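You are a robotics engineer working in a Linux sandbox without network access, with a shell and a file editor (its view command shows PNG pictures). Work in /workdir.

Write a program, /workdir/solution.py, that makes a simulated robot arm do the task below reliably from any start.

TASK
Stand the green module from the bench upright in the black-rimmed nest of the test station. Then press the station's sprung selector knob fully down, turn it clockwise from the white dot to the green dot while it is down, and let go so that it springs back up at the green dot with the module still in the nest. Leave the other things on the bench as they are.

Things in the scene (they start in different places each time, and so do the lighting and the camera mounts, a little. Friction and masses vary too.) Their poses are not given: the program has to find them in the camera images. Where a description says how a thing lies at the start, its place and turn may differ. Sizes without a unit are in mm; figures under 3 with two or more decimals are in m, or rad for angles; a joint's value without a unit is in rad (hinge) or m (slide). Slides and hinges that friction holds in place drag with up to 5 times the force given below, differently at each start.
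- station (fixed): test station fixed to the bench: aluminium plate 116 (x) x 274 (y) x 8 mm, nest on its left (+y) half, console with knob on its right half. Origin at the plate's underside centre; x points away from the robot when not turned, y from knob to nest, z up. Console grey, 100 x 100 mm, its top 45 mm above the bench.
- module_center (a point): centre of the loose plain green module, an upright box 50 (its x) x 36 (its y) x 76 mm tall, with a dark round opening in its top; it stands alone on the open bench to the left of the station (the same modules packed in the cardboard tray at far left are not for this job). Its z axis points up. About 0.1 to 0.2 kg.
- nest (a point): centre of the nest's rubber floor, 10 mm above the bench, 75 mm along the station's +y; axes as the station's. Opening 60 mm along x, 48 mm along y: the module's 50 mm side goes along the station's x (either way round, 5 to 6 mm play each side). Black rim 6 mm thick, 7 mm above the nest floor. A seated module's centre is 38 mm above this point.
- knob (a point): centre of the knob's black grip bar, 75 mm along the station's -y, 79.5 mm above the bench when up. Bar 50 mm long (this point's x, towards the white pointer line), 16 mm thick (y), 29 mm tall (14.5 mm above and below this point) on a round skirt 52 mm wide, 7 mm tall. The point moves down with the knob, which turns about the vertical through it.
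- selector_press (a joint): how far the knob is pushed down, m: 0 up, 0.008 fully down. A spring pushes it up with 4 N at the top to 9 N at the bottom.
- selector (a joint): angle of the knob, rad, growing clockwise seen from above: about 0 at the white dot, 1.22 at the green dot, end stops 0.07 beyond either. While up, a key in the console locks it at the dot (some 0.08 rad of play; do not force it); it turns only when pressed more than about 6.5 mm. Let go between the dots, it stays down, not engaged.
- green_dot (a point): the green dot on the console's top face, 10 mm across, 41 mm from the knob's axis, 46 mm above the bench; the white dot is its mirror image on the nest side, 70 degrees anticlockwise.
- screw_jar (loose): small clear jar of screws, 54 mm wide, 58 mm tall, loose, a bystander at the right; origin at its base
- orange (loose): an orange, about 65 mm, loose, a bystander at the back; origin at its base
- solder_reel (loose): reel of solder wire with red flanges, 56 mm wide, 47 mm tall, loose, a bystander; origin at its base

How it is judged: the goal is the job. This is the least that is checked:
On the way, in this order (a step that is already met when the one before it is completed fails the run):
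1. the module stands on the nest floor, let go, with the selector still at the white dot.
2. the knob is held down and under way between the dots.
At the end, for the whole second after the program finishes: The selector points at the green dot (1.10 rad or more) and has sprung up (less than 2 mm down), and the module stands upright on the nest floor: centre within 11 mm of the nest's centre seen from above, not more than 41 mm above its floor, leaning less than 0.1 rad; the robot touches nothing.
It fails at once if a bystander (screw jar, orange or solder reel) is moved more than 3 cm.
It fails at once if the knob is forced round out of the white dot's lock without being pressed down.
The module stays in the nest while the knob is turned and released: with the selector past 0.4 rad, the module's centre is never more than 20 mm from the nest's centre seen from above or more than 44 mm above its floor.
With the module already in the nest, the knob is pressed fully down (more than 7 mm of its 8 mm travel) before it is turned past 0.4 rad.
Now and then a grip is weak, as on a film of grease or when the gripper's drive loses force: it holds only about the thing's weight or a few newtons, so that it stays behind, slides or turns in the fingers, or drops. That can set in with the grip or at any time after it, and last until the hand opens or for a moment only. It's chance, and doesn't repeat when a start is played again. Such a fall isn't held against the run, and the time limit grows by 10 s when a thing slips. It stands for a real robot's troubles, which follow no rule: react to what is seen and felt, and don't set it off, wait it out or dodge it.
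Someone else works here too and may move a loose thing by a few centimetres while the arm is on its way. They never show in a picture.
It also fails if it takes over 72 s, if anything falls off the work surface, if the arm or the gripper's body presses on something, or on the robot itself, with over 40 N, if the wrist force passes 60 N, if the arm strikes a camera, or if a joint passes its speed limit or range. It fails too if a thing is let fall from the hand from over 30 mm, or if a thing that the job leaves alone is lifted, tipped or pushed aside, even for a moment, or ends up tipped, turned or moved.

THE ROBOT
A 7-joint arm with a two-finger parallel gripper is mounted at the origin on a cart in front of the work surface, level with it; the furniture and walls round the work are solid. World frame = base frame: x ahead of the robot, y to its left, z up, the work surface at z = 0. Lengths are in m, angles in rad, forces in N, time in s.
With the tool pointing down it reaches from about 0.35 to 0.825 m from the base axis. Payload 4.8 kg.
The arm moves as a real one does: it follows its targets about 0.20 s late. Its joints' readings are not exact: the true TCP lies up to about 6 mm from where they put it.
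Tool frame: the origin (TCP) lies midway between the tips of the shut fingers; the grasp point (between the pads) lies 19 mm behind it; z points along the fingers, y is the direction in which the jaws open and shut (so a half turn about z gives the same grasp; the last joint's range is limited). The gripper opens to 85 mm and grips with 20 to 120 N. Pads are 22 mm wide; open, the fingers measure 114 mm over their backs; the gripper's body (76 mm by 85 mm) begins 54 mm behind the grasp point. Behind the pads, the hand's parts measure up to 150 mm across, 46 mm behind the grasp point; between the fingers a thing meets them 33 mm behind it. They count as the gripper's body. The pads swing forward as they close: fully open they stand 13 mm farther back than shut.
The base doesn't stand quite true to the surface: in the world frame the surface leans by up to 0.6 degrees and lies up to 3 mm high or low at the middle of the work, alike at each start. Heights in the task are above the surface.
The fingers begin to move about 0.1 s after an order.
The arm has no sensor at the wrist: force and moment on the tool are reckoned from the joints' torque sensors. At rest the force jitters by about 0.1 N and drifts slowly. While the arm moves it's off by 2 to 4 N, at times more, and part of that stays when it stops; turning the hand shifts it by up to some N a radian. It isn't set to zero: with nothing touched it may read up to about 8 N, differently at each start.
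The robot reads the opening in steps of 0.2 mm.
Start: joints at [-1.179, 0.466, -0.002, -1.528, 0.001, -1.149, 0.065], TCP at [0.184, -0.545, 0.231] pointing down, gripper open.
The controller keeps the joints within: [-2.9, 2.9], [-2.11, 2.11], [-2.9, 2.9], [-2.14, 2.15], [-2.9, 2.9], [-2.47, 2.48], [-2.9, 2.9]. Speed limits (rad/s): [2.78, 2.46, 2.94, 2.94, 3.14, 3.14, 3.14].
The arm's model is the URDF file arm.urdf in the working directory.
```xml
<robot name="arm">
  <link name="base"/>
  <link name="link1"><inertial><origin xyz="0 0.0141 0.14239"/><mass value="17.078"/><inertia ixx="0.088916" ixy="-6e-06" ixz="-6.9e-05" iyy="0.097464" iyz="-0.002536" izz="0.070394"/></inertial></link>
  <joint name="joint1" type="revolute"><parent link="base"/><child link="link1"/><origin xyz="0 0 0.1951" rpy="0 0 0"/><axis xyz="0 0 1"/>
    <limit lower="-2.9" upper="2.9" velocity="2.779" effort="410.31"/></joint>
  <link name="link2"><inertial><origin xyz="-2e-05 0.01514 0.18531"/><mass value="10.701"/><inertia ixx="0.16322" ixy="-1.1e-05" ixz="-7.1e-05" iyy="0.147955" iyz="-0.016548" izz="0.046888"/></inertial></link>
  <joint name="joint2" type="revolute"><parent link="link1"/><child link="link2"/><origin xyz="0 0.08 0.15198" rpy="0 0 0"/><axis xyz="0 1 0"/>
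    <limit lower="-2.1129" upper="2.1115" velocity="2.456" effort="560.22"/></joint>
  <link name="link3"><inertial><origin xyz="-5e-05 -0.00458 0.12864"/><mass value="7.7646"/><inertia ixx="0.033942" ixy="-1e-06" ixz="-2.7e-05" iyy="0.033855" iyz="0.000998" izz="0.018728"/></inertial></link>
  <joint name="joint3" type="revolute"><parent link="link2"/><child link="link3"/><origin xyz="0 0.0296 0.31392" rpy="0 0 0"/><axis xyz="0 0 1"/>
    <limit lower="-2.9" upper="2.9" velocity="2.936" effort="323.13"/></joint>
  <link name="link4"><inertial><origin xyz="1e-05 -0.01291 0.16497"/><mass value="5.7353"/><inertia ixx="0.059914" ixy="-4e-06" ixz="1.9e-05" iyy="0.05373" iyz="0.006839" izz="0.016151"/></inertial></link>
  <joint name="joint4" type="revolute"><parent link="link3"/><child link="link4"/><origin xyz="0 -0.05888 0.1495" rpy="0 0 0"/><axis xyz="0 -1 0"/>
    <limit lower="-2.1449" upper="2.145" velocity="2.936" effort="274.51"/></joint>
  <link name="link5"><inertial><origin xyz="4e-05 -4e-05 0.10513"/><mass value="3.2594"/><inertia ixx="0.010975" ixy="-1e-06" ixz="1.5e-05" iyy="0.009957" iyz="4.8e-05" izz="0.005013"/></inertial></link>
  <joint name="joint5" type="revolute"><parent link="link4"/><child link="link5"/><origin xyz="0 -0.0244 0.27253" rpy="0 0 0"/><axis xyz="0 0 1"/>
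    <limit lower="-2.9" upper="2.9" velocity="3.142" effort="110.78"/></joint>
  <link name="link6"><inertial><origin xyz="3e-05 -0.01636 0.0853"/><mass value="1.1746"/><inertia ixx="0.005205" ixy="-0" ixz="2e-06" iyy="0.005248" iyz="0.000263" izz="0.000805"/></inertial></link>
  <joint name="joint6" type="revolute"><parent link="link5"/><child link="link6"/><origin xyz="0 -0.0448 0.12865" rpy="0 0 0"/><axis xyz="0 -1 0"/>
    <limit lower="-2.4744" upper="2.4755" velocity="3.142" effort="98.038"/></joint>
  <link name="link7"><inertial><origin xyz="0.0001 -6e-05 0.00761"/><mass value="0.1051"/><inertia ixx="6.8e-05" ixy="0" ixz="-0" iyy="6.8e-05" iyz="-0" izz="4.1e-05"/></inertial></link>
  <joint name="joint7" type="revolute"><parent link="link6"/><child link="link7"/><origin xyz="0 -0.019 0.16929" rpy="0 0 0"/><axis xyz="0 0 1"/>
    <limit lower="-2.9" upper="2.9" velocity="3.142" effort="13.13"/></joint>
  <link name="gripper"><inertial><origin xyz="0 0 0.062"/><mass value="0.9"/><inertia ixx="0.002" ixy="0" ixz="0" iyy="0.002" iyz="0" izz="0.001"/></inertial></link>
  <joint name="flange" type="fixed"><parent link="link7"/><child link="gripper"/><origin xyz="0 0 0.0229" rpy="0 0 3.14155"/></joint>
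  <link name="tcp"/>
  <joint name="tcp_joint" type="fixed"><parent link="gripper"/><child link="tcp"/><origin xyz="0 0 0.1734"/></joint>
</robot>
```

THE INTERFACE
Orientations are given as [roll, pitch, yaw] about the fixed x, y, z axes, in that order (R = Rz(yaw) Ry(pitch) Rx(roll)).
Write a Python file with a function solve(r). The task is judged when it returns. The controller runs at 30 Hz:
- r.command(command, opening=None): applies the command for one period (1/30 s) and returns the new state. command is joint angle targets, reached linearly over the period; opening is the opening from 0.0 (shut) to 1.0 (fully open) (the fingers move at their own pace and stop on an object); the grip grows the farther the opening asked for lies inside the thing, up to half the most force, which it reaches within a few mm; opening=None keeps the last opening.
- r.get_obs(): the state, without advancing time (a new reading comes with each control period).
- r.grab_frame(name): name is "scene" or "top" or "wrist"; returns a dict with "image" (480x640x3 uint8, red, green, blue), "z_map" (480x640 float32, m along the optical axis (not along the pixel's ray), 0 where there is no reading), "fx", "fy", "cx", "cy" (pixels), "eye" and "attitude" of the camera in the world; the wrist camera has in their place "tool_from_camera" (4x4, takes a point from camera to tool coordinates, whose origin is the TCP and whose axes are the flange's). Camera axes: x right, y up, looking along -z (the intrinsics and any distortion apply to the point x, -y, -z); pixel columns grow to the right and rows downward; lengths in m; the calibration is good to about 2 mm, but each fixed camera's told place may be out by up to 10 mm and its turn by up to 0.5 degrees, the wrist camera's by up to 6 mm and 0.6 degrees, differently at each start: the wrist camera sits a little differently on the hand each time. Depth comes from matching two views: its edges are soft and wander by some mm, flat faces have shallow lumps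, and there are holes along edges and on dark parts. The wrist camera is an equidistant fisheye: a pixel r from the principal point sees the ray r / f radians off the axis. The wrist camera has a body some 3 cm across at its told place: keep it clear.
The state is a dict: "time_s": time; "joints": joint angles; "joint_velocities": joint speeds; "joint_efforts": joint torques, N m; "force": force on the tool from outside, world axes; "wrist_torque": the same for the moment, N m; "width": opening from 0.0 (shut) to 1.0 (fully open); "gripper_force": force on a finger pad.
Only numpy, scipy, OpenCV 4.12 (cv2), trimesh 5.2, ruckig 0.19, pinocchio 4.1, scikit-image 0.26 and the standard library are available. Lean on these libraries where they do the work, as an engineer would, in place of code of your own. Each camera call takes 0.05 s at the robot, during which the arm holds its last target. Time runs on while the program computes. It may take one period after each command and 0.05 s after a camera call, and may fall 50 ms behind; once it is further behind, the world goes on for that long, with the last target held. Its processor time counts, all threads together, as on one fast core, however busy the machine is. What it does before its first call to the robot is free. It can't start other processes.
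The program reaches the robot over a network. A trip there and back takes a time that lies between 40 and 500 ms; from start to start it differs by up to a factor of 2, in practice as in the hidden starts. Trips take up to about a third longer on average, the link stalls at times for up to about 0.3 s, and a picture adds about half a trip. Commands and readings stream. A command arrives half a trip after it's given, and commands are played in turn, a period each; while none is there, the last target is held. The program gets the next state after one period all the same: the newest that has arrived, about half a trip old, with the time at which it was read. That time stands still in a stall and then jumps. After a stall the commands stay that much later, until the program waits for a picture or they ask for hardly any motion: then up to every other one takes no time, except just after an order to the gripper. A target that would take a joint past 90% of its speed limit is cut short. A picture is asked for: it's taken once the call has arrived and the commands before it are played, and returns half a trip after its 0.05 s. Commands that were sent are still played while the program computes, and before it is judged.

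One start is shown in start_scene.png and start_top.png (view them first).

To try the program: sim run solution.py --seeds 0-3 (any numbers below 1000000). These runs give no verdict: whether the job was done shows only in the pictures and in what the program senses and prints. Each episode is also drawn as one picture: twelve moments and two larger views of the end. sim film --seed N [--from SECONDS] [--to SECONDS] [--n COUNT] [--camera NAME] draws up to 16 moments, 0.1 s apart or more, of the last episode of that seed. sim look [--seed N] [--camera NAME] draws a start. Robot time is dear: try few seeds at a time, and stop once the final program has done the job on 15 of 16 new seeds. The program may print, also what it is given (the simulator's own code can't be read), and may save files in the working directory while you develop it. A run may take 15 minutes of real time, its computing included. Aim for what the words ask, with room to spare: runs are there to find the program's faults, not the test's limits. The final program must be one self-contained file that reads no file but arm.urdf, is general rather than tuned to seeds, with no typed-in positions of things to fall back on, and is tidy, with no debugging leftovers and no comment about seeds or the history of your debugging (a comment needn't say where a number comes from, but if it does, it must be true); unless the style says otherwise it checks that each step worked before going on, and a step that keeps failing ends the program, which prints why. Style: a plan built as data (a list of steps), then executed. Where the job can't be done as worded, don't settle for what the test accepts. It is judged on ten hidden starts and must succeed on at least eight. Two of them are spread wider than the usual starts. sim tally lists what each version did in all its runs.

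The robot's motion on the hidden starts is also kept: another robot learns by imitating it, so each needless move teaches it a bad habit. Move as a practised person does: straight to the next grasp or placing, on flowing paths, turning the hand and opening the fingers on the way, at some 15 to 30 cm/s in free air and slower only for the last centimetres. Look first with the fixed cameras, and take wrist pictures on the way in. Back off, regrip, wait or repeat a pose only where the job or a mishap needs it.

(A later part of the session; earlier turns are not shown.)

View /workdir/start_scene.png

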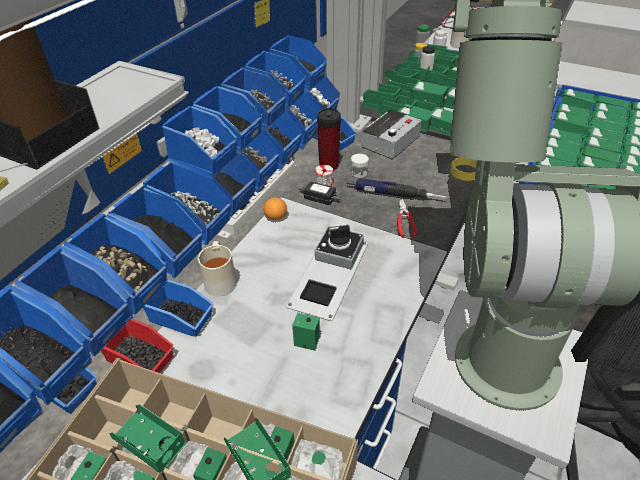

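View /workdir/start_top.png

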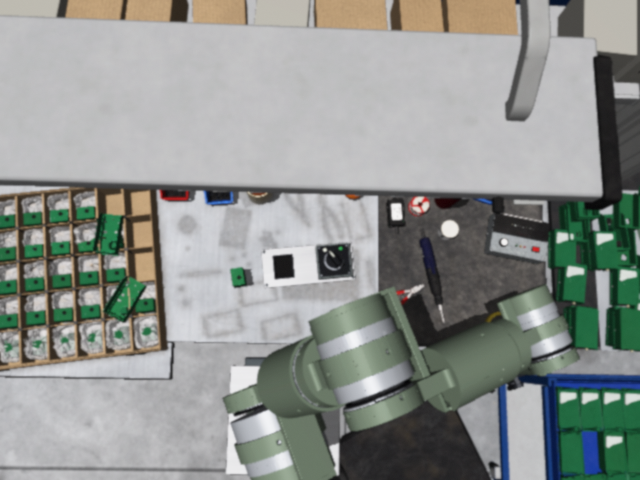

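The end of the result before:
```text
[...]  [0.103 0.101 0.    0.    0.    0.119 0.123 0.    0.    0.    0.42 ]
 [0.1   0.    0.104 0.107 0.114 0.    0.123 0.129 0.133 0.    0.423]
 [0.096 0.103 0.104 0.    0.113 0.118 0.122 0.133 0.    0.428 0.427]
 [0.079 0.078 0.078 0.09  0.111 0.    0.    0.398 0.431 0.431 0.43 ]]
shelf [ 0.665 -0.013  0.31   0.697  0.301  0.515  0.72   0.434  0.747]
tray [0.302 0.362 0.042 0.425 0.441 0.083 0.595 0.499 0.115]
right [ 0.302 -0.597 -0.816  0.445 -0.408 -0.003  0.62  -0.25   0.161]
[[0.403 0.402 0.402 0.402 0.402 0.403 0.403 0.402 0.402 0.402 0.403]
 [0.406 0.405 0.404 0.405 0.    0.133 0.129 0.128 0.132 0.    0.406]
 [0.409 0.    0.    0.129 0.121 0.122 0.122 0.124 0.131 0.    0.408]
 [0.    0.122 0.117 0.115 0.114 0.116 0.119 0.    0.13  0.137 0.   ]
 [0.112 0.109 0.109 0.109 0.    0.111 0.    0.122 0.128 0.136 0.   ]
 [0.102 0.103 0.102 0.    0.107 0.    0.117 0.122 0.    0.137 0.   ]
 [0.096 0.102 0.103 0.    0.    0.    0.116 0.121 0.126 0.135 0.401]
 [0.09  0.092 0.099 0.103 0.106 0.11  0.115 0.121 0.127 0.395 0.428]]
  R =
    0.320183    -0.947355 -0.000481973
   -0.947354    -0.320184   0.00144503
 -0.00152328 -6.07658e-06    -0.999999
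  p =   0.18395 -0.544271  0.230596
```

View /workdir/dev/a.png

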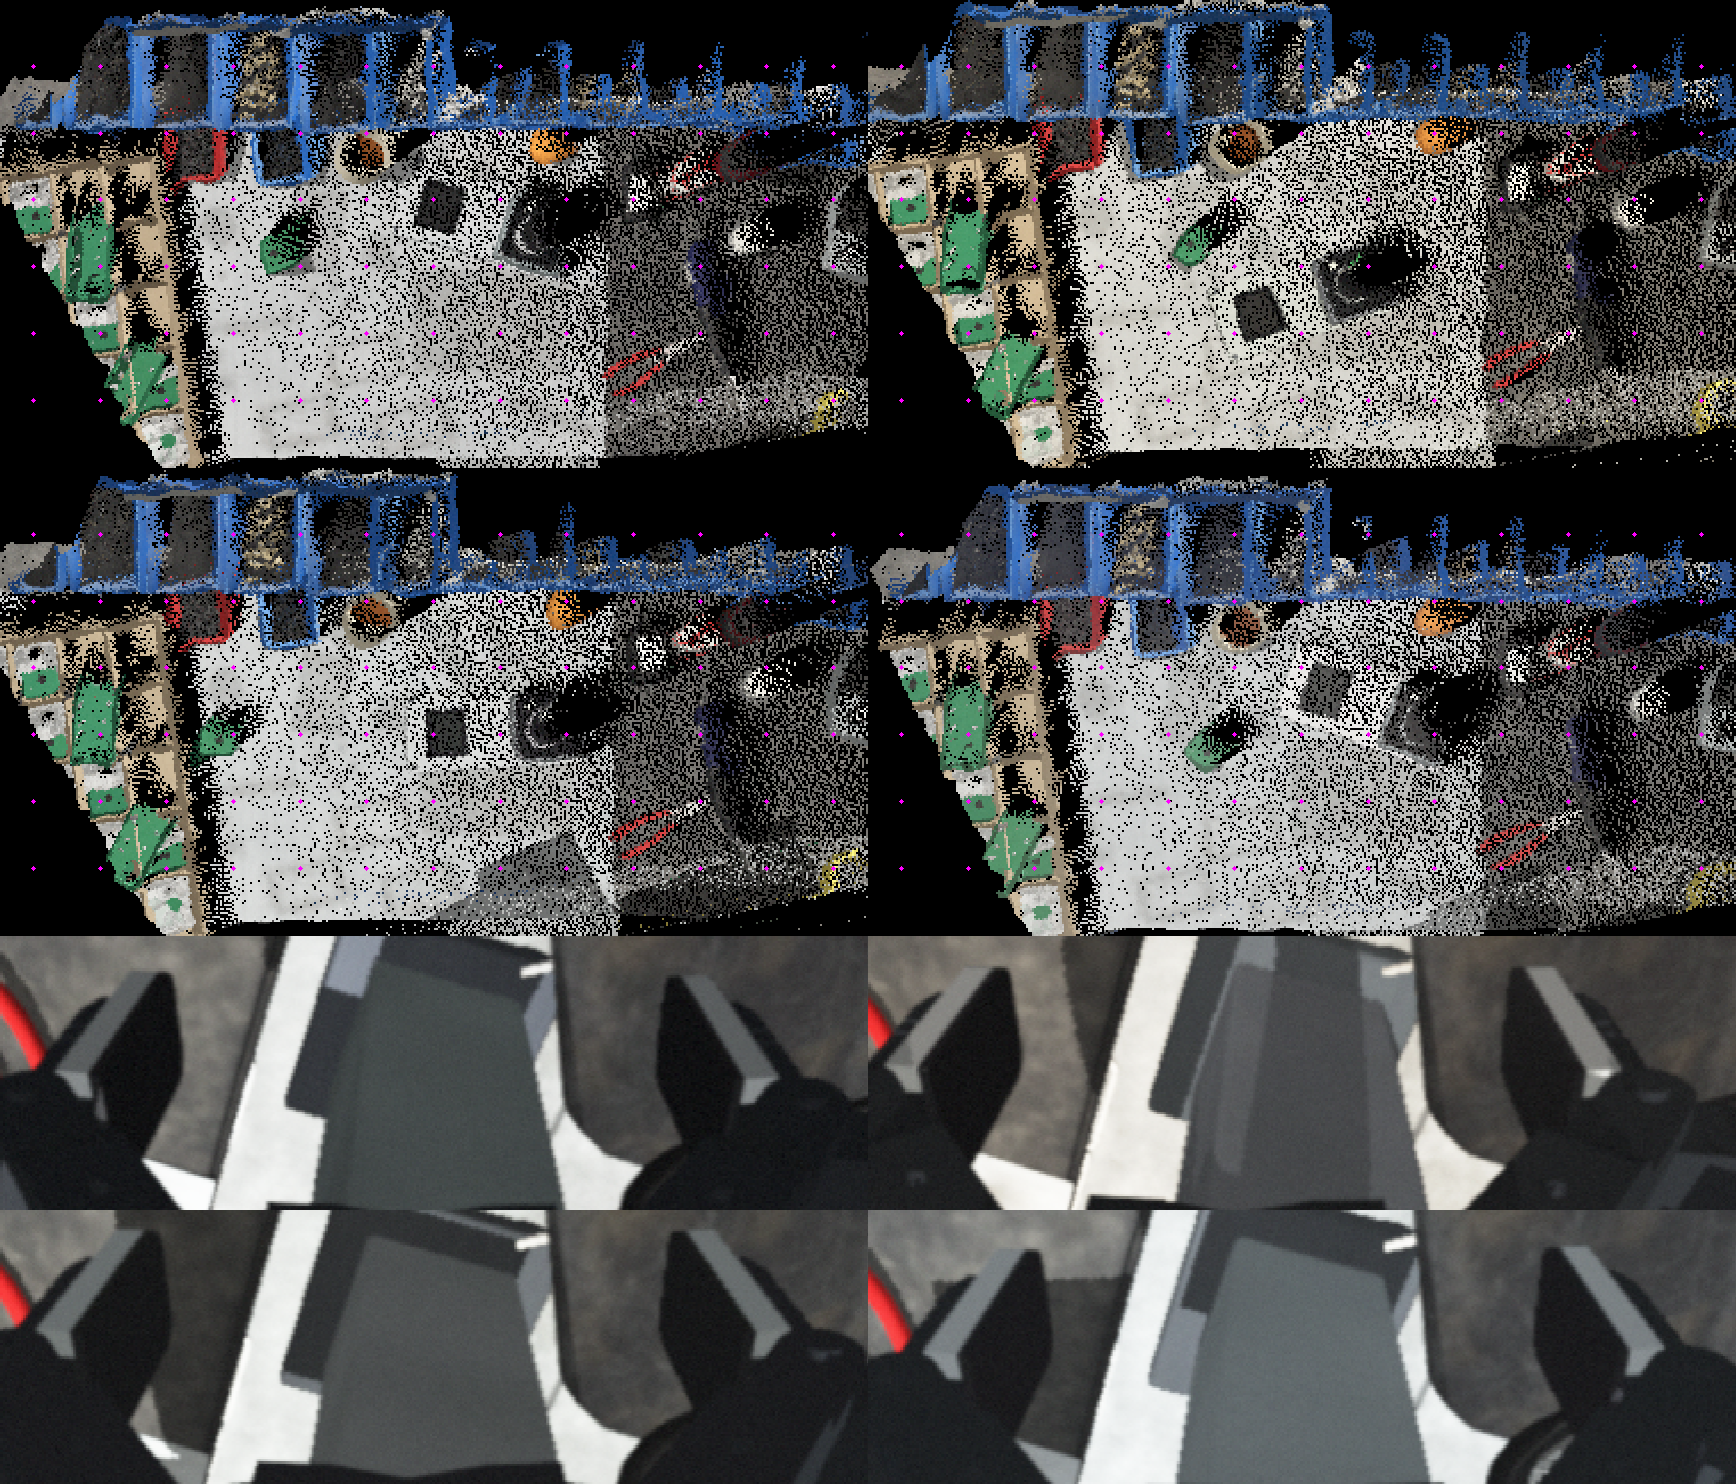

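```bash
cd /workdir; cat > dev/base.py <<'E'
import cv2, numpy as np, pinocchio as pin
from scipy import ndimage
from scipy.spatial.transform import Rotation
cv2.setNumThreads(1)
DT=1/30
def rot_z(a): return pin.rpy.rpyToMatrix(0.,0.,a)
def wrap(a,p=2*np.pi): return (a+p/2)%p-p/2
class Arm:
    def __init__(s,r,model):
        s.r=r;s.m=model;s.d=model.createData();s.f=model.getFrameId('tcp');s.o=r.get_obs();s.q=s.o['joints'].copy()
        T=s.fk(s.q);s.pose=np.r_[T[:3,3],np.arctan2(T[1,0],T[0,0]),0]
    def fk(s,q):
        pin.framesForwardKinematics(s.m,s.d,q);return s.d.oMf[s.f].homogeneous
    def ik(s,p,q):
        R=pin.rpy.rpyToMatrix(np.pi,p[4],p[3]);q=q.copy();fr=[0,1,3,4,5,6]
        for _ in range(20):
            T=s.fk(q);e=np.r_[p[:3]-T[:3,3],pin.log3(R@T[:3,:3].T)]
            if abs(e).max()<1e-6:break
            J=pin.computeFrameJacobian(s.m,s.d,q,s.f,pin.LOCAL_WORLD_ALIGNED)[:,fr];q[fr]+=np.linalg.solve(J,e)
        return q
    def step(s,p,op=None):
        s.pose=np.array(p);s.q=s.ik(p,s.q);s.o=s.r.command(s.q,op)
    def move(s,legs,op=None,n=15):
        P=[s.pose]
        for g,v in legs:
            g=np.array(g,float);d=g-P[-1];k=max(1,int(np.ceil(max(np.linalg.norm(d[:3])/v,abs(d[3:]).max()/1.3)/DT)));P+=list(np.linspace(P[-1],g,k+1)[1:])
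        w=np.hanning(n+2)[1:-1];P=ndimage.convolve1d(np.pad(P,((n//2,n//2),(0,0)),'edge'),w/w.sum(),axis=0,mode='nearest')
        for p in P[1:]: s.step(p,op)
    def hold(s,t,op=None):
        for _ in range(round(t/DT)): s.step(s.pose,op)
class View:
    def __init__(s,f,T=None):
        s.f=f;s.fish=T is not None
        if T is None: s.R=Rotation.from_euler('xyz',f['attitude']).as_matrix();s.eye=np.array(f['eye'])
        else: s.R=T[:3,:3];s.eye=T[:3,3].copy()
    def project(s,P):
        c=(P-s.eye)@s.R*[1,-1,-1];r=np.hypot(c[...,0],c[...,1])+1e-12
        k=np.arctan2(r,c[...,2])/r if s.fish else 1/c[...,2]
        return np.stack([c[...,0]*k*s.f['fx']+s.f['cx'],c[...,1]*k*s.f['fy']+s.f['cy']],-1)
    def cloud(s,st=1):
        f=s.f;v,u=np.mgrid[:480:st,:640:st];x=(u-f['cx'])/f['fx'];y=(v-f['cy'])/f['fy'];z=f['z_map'][::st,::st]
        if s.fish: r=np.hypot(x,y)+1e-9;k=np.tan(r)/r;x=x*k;y=y*k
        return np.stack([x*z,-y*z,-z],-1)@s.R.T+s.eye,z>0
def coarse(f):
    V=View(f);P,ok=V.cloud();im=f['image'].astype(np.float32)
    ok&=(P[...,0]>.3)&(P[...,0]<.7)&(abs(P[...,1]-.03)<.39)
    z0=np.median(P[ok&(abs(P[...,2])<.04)][:,2]);h=P[...,2]-z0
    g=(im[...,1]>1.3*im[...,0])&(im[...,1]>1.1*im[...,2])&(im[...,1]>30)&ok
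    L,n=ndimage.label(g);c=[]
    for i in range(1,n+1):
        k=(L==i)&(h>.06)
        if k.sum()>80:c.append(P[k].mean(0))
    mod=min(c,key=lambda p:p[1])
    dark=(im.max(-1)<105)&ok&~g
    def blobs(m):
        L,n=ndimage.label(ndimage.binary_opening(m,iterations=2));return [np.median(P[L==i],0) for i in range(1,n+1) if (L==i).sum()>200]
    ne,kn=min(((a,b) for a in blobs(dark&(h<.025)) for b in blobs(dark&(h>.03)&(h<.1)) if a[1]>b[1]+.08 and a[1]<.2),key=lambda p:abs(np.linalg.norm((p[0]-p[1])[:2])-.14))
    d=ne-kn;yaw=np.arctan2(d[1],d[0])-np.pi/2
    return mod,ne,ne-rot_z(yaw)@[0,.15,0],yaw
E
cat > dev/probe1.py <<'E'
import sys,pickle; sys.path.insert(0,'/workdir/dev')
from base import *
def solve(r):
    a=Arm(r,pin.buildModelFromUrdf('arm.urdf'));f=r.grab_frame('scene');mod,ne,kn,yaw=coarse(f);print(mod,ne,kn,yaw)
    F=[('scene',f,None)]
    def pic(n):
        a.hold(.4);w=r.grab_frame('wrist');F.append((n,w,a.fk(r.get_obs()['joints'])))
    b=rot_z(yaw)@[.02,0,0]
    a.move([([.42,-.25,.23,-.4,0],.3),([mod[0]-.02,mod[1],.14,.3,0],.3)]);pic('mod')
    a.move([([ne[0]-b[0],ne[1]-b[1],.14,yaw,0],.3)]);pic('nest')
    a.move([([ne[0],ne[1],.085,yaw,0],.3)],.45);pic('nest2')
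    a.move([([ne[0],ne[1],.13,yaw,0],.3),([kn[0],kn[1],.125,yaw+.61,0],.2)],.6);pic('knob')
    a.move([([kn[0],kn[1],.125,yaw-.61,0],.2)],.2);pic('knob2')
    a.move([([kn[0],kn[1],.125,yaw-1.9,0],.2)],1.);pic('knob3')
    pickle.dump(F,open("dev/p1_%d.pkl"%(abs(int(f['eye'][0]*1e6))),"wb"))
E
python -c "
import sys,glob,pickle;sys.path.insert(0,'dev')
from base import *
for f in sorted(glob.glob('dev/p0*')): print(coarse(pickle.load(open(f,'rb'))['scene']))"
sim run dev/probe1.py --seeds 1-3
python -c "
import glob,pickle,cv2,numpy as np
for i,f in enumerate(sorted(glob.glob('dev/p1*'))):
    I=[x[1]['image'][...,::-1] for x in pickle.load(open(f,'rb'))[1:]];cv2.imwrite('dev/w%d.png'%i,np.vstack([np.hstack(I[:3]),np.hstack(I[3:])]))"
```

View /workdir/dev/w0.png

View /workdir/dev/w1.png

```text
(array([0.51425559, 0.24048522, 0.06291085]), array([ 0.59263137, -0.01111599,  0.00506671]), array([ 0.53349164, -0.14896552,  0.00506671]), np.float64(-0.4052677855537046))
(array([0.52602254, 0.16611119, 0.06109145]), array([ 0.43170759,  0.06495686, -0.00072687]), array([ 0.46576916, -0.08112466, -0.00072687]), np.float64(0.22907536725445743))
(array([0.48455239, 0.3268362 , 0.07278257]), array([ 0.50208144, -0.02047548,  0.01340465]), array([ 0.51629802, -0.16980026,  0.01340465]), np.float64(0.09491966262165885))
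(array([0.4710335 , 0.15123808, 0.07101141]), array([ 0.56515335, -0.03463485,  0.01252494]), array([ 0.50315454, -0.17122236,  0.01252494]), np.float64(-0.42610295971407797))
seed 1: ran (15.27 s)
  peaks (forces smoothed over 0.04 s; joint_speed as a share of its limit): {'wrist_N': 1.42, 'joint_speed': 0.41}
  printed:
    [0.52664335 0.16478506 0.06043965] [ 0.4323682   0.0611541  -0.00322992] [ 0.46701645 -0.08478938 -0.00322992] 0.233093368134349
seed 2: ran (15.07 s)
  peaks (forces smoothed over 0.04 s; joint_speed as a share of its limit): {'wrist_N': 1.21, 'joint_speed': 0.41}; upsets: ['module was moved 19 mm at 3.3 s']
  printed:
    [0.51380485 0.24089817 0.06322806] [ 0.5906409  -0.01107949  0.00508896] [ 0.53399181 -0.14997111  0.00508896] -0.3872684775785107
seed 3: ran (15.78 s)
  peaks (forces smoothed over 0.04 s; joint_speed as a share of its limit): {'wrist_N': 1.33, 'joint_speed': 0.41}; upsets: ['module was moved 25 mm at 3.2 s']
  printed:
    [0.48449635 0.32683256 0.07405945] [ 0.50369994 -0.02027671  0.0144666 ] [ 0.49806539 -0.17017085  0.0144666 ] -0.037572556751010566
seed 1 drawn, picture: /workdir/pics/film_7_1.png
seed 2 drawn, picture: /workdir/pics/film_7_2.png
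seed 3 drawn, picture: /workdir/pics/film_7_3.png
3 run
```

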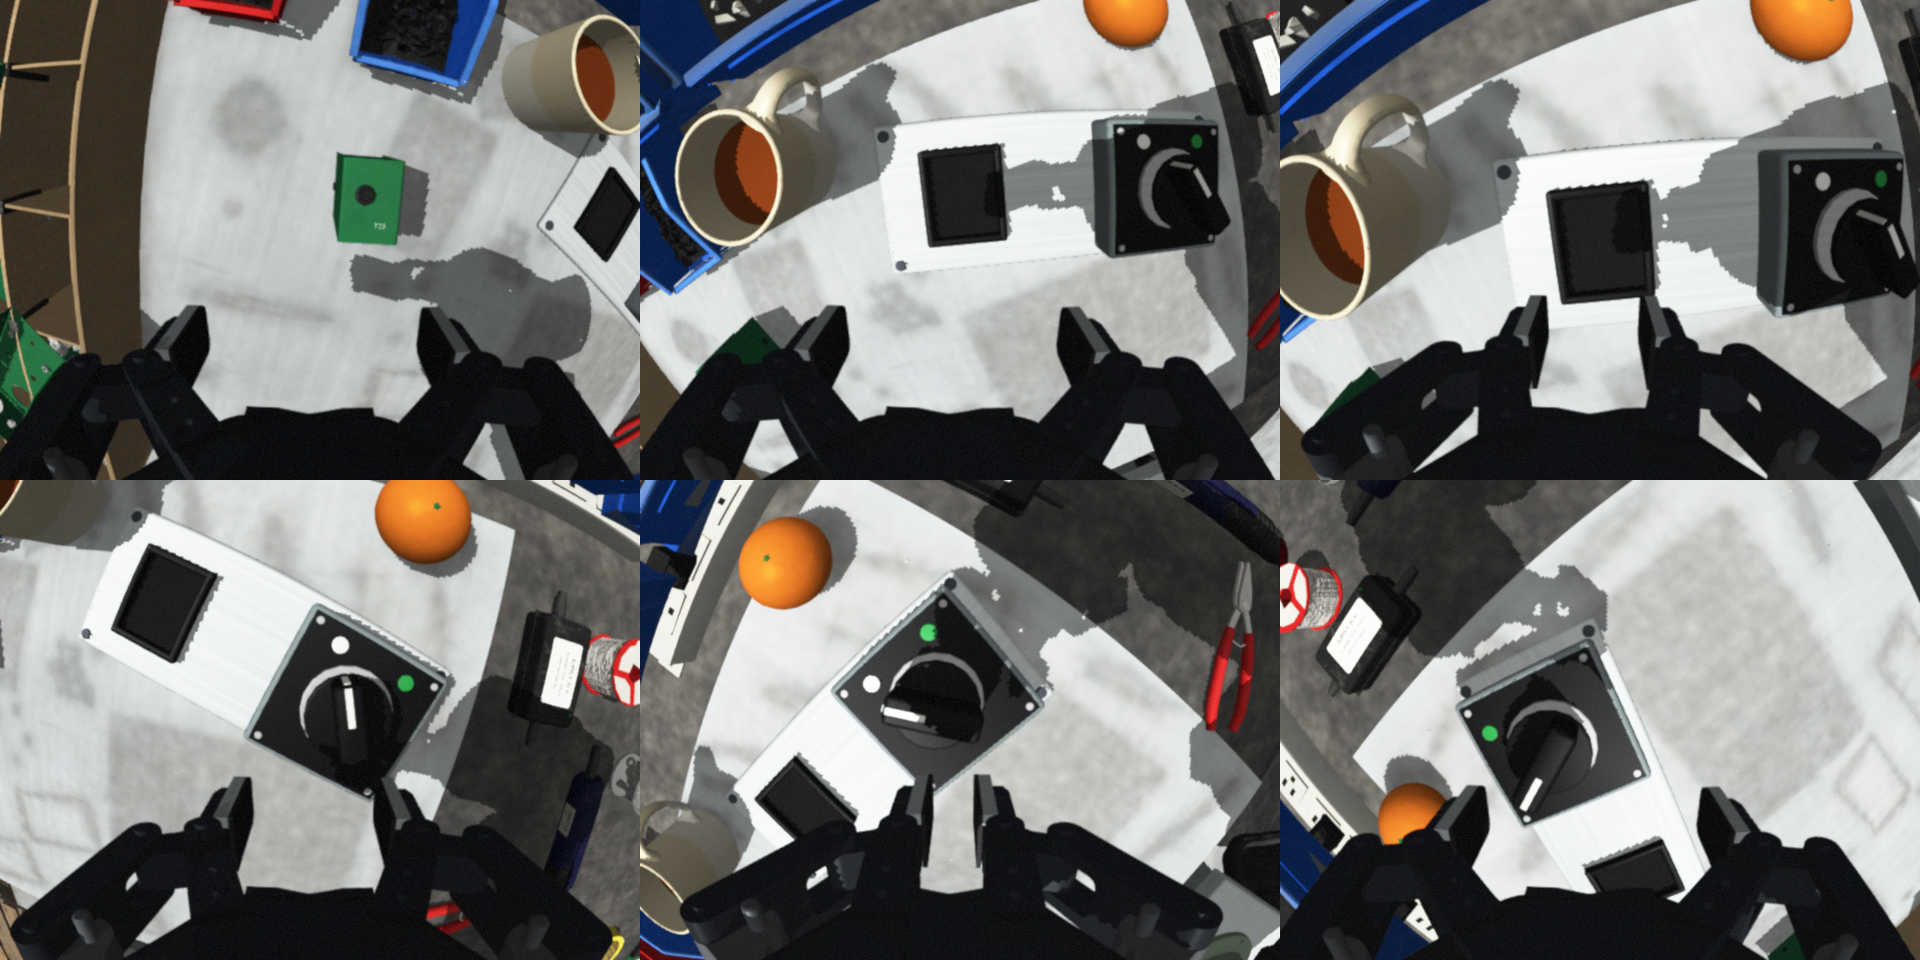

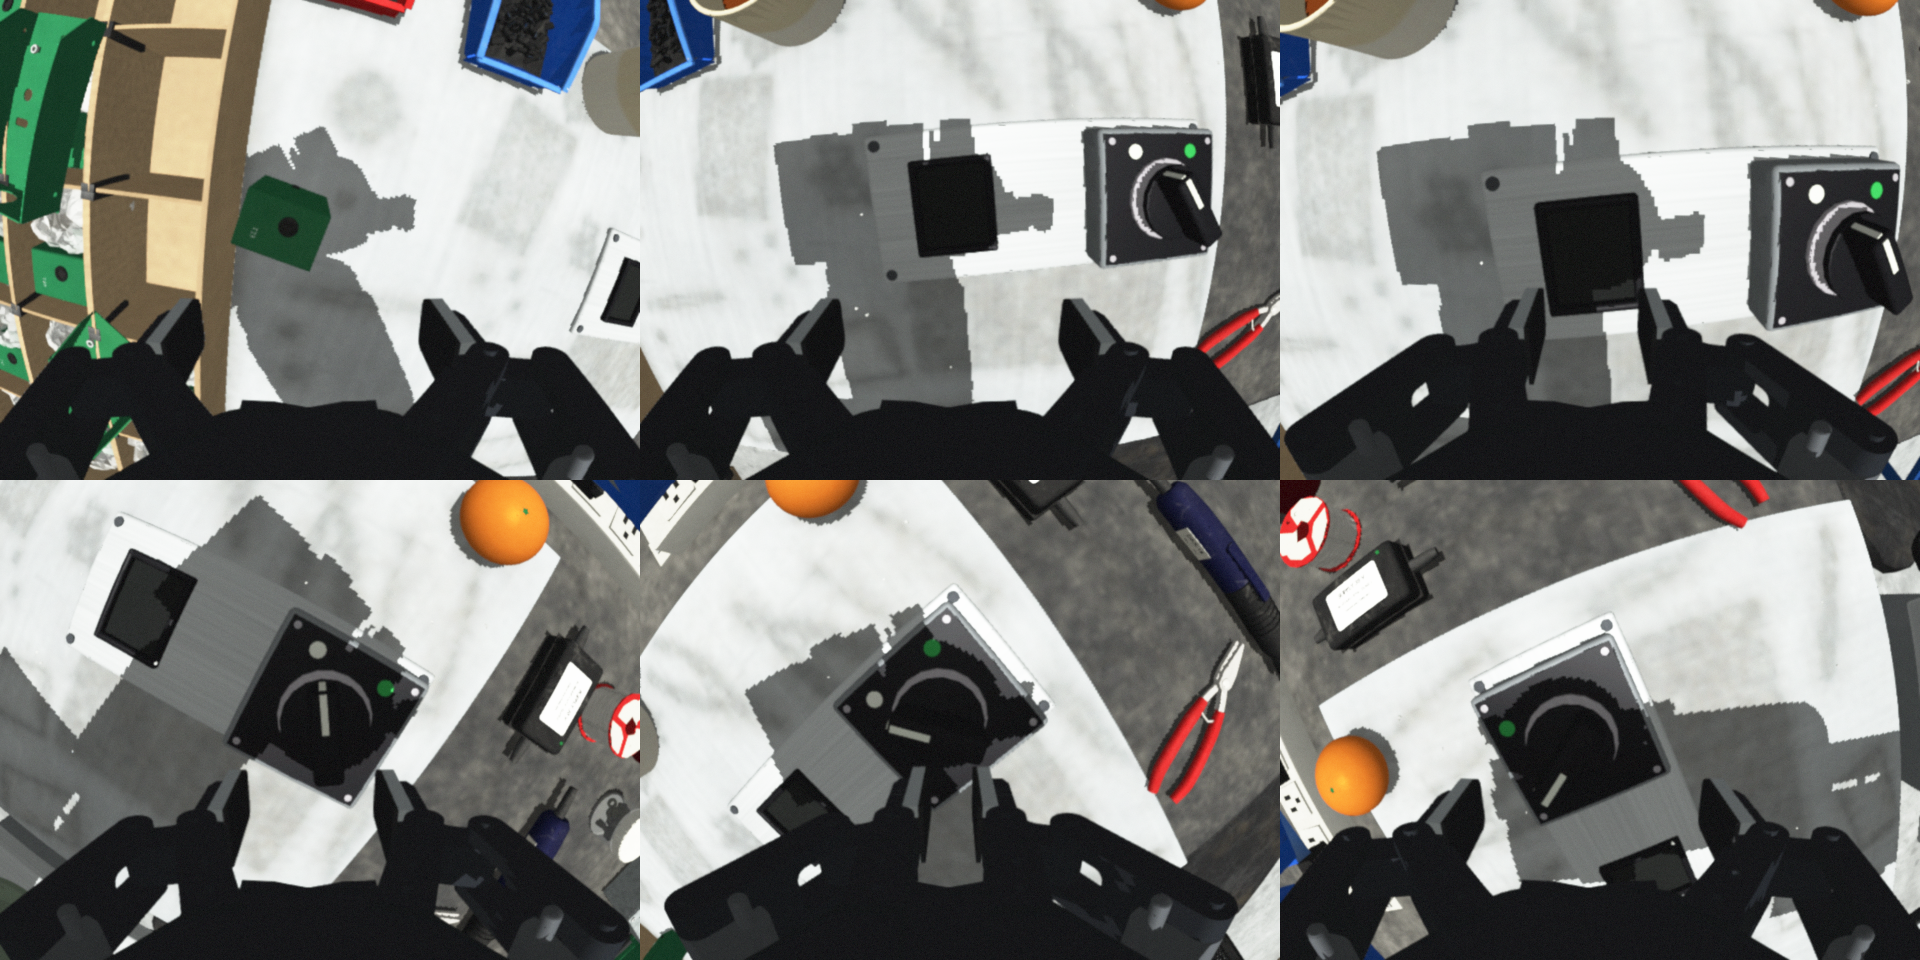

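```bash
cd /workdir; cat > dev/v2.py <<'E'
import sys,glob,pickle;sys.path.insert(0,'dev')
from base import *
np.set_printoptions(precision=4,suppress=True,linewidth=200)
rows=[];pads=[]
for fn in sorted(glob.glob('dev/p1*')):
    F=pickle.load(open(fn,'rb'));mod,ne,kn,yaw=coarse(F[0][1]);row=[]
    for n,f,T in F[1:]:
        V=View(f,T@f['tool_from_camera']);P,ok=V.cloud(4);Q=P[ok&(abs(P[...,2])<.02)&(np.linalg.norm(P[...,:2]-T[:2,3],axis=-1)<.25)]
        A=np.c_[Q[:,:2]-T[:2,3],np.ones(len(Q))];k=Q[:,2]<np.percentile(Q[:,2],60)
        for _ in range(6): c=np.linalg.lstsq(A[k],Q[k,2])[0];e=Q[:,2]-A@c;k=abs(e)<.003
        print(n,c,e[k].std(),k.mean())
        if n in('knob','knob2'):
            g=np.arange(-240,240)*.00025;X,Y=np.meshgrid(-g,-g,indexing='ij');W=np.stack([X,Y,0*X],-1)@rot_z(yaw).T+[kn[0],kn[1],c[2]+.046]
            uv=V.project(W).astype('f4');row.append(cv2.remap(f['image'],uv[...,0],uv[...,1],1)[...,::-1])
        if n in('mod','knob'):
            P,ok=V.cloud();h=cv2.applyColorMap(np.clip((P[...,2]-c[2]+.01)/.11*255,0,255).astype('u1'),cv2.COLORMAP_TURBO);h[~ok]=0;row.append(cv2.resize(h[100:340,200:440],(480,480),interpolation=0))
        if n=='nest':
            Vt=View(f,f['tool_from_camera']);im=cv2.resize((255*(f['image'][280:430,140:500,::-1]/255)**.6).astype('u1'),None,fx=4,fy=4,interpolation=cv2.INTER_CUBIC)
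            for s in(-1,1):
              for x in(-.011,.011):
                for y in(.0425,.049):
                  for z in(-.013,-.0505):
                    u=(Vt.project(np.array([x,s*y,z]))-[140,280]+.5)*4;cv2.circle(im,tuple(u.astype(int)),3,(0,0,255),-1)
            pads.append(im)
    rows.append(np.hstack(row))
cv2.imwrite('dev/a.png',np.vstack(rows));cv2.imwrite('dev/b.png',np.vstack(pads))
E
python dev/v2.py
```

View /workdir/dev/a.png

View /workdir/dev/b.png

```text
mod [0.0158 0.0019 0.0001] 0.0007643195749981682 0.9049199084668192
nest [ 0.0116 -0.0023  0.0003] 0.0009641399692858452 0.7300795629972687
nest2 [ 0.0115 -0.0034  0.0017] 0.0010285255379254919 0.6777178103315343
knob [ 0.0167  0.0009 -0.0006] 0.0010468768324082194 0.7414330218068536
knob2 [ 0.0105  0.0048 -0.0002] 0.0011167996394396322 0.8167827454504606
knob3 [ 0.0109  0.008  -0.0004] 0.0010344714677736515 0.8590308370044053
mod [0.009  0.0119 0.0042] 0.0008007556137866285 0.8682991396426207
nest [0.0118 0.0069 0.0036] 0.0007578471795948125 0.7933926562340187
nest2 [0.0144 0.0064 0.005 ] 0.0007337312961067184 0.7604446503010653
knob [0.0081 0.0079 0.0024] 0.0010263329689609733 0.7574568288854003
knob2 [0.0159 0.0123 0.0037] 0.0010797190807476675 0.8505884917175239
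knob3 [0.021  0.0086 0.0039] 0.00106168234305377 0.8696850811154703
mod [0.0114 0.0068 0.0025] 0.000758831617177231 0.8638704930095659
nest [0.0105 0.0054 0.0018] 0.0007718290847285107 0.7794558808316955
nest2 [0.0139 0.0054 0.0029] 0.0007322973738026711 0.7520128824476651
knob [0.0094 0.0024 0.0013] 0.0008258649805747494 0.8041268863566369
knob2 [0.0135 0.0074 0.0022] 0.0009691847923215455 0.8894313904994405
knob3 [0.0184 0.0034 0.0022] 0.0007805774367726075 0.9093501130665618
```

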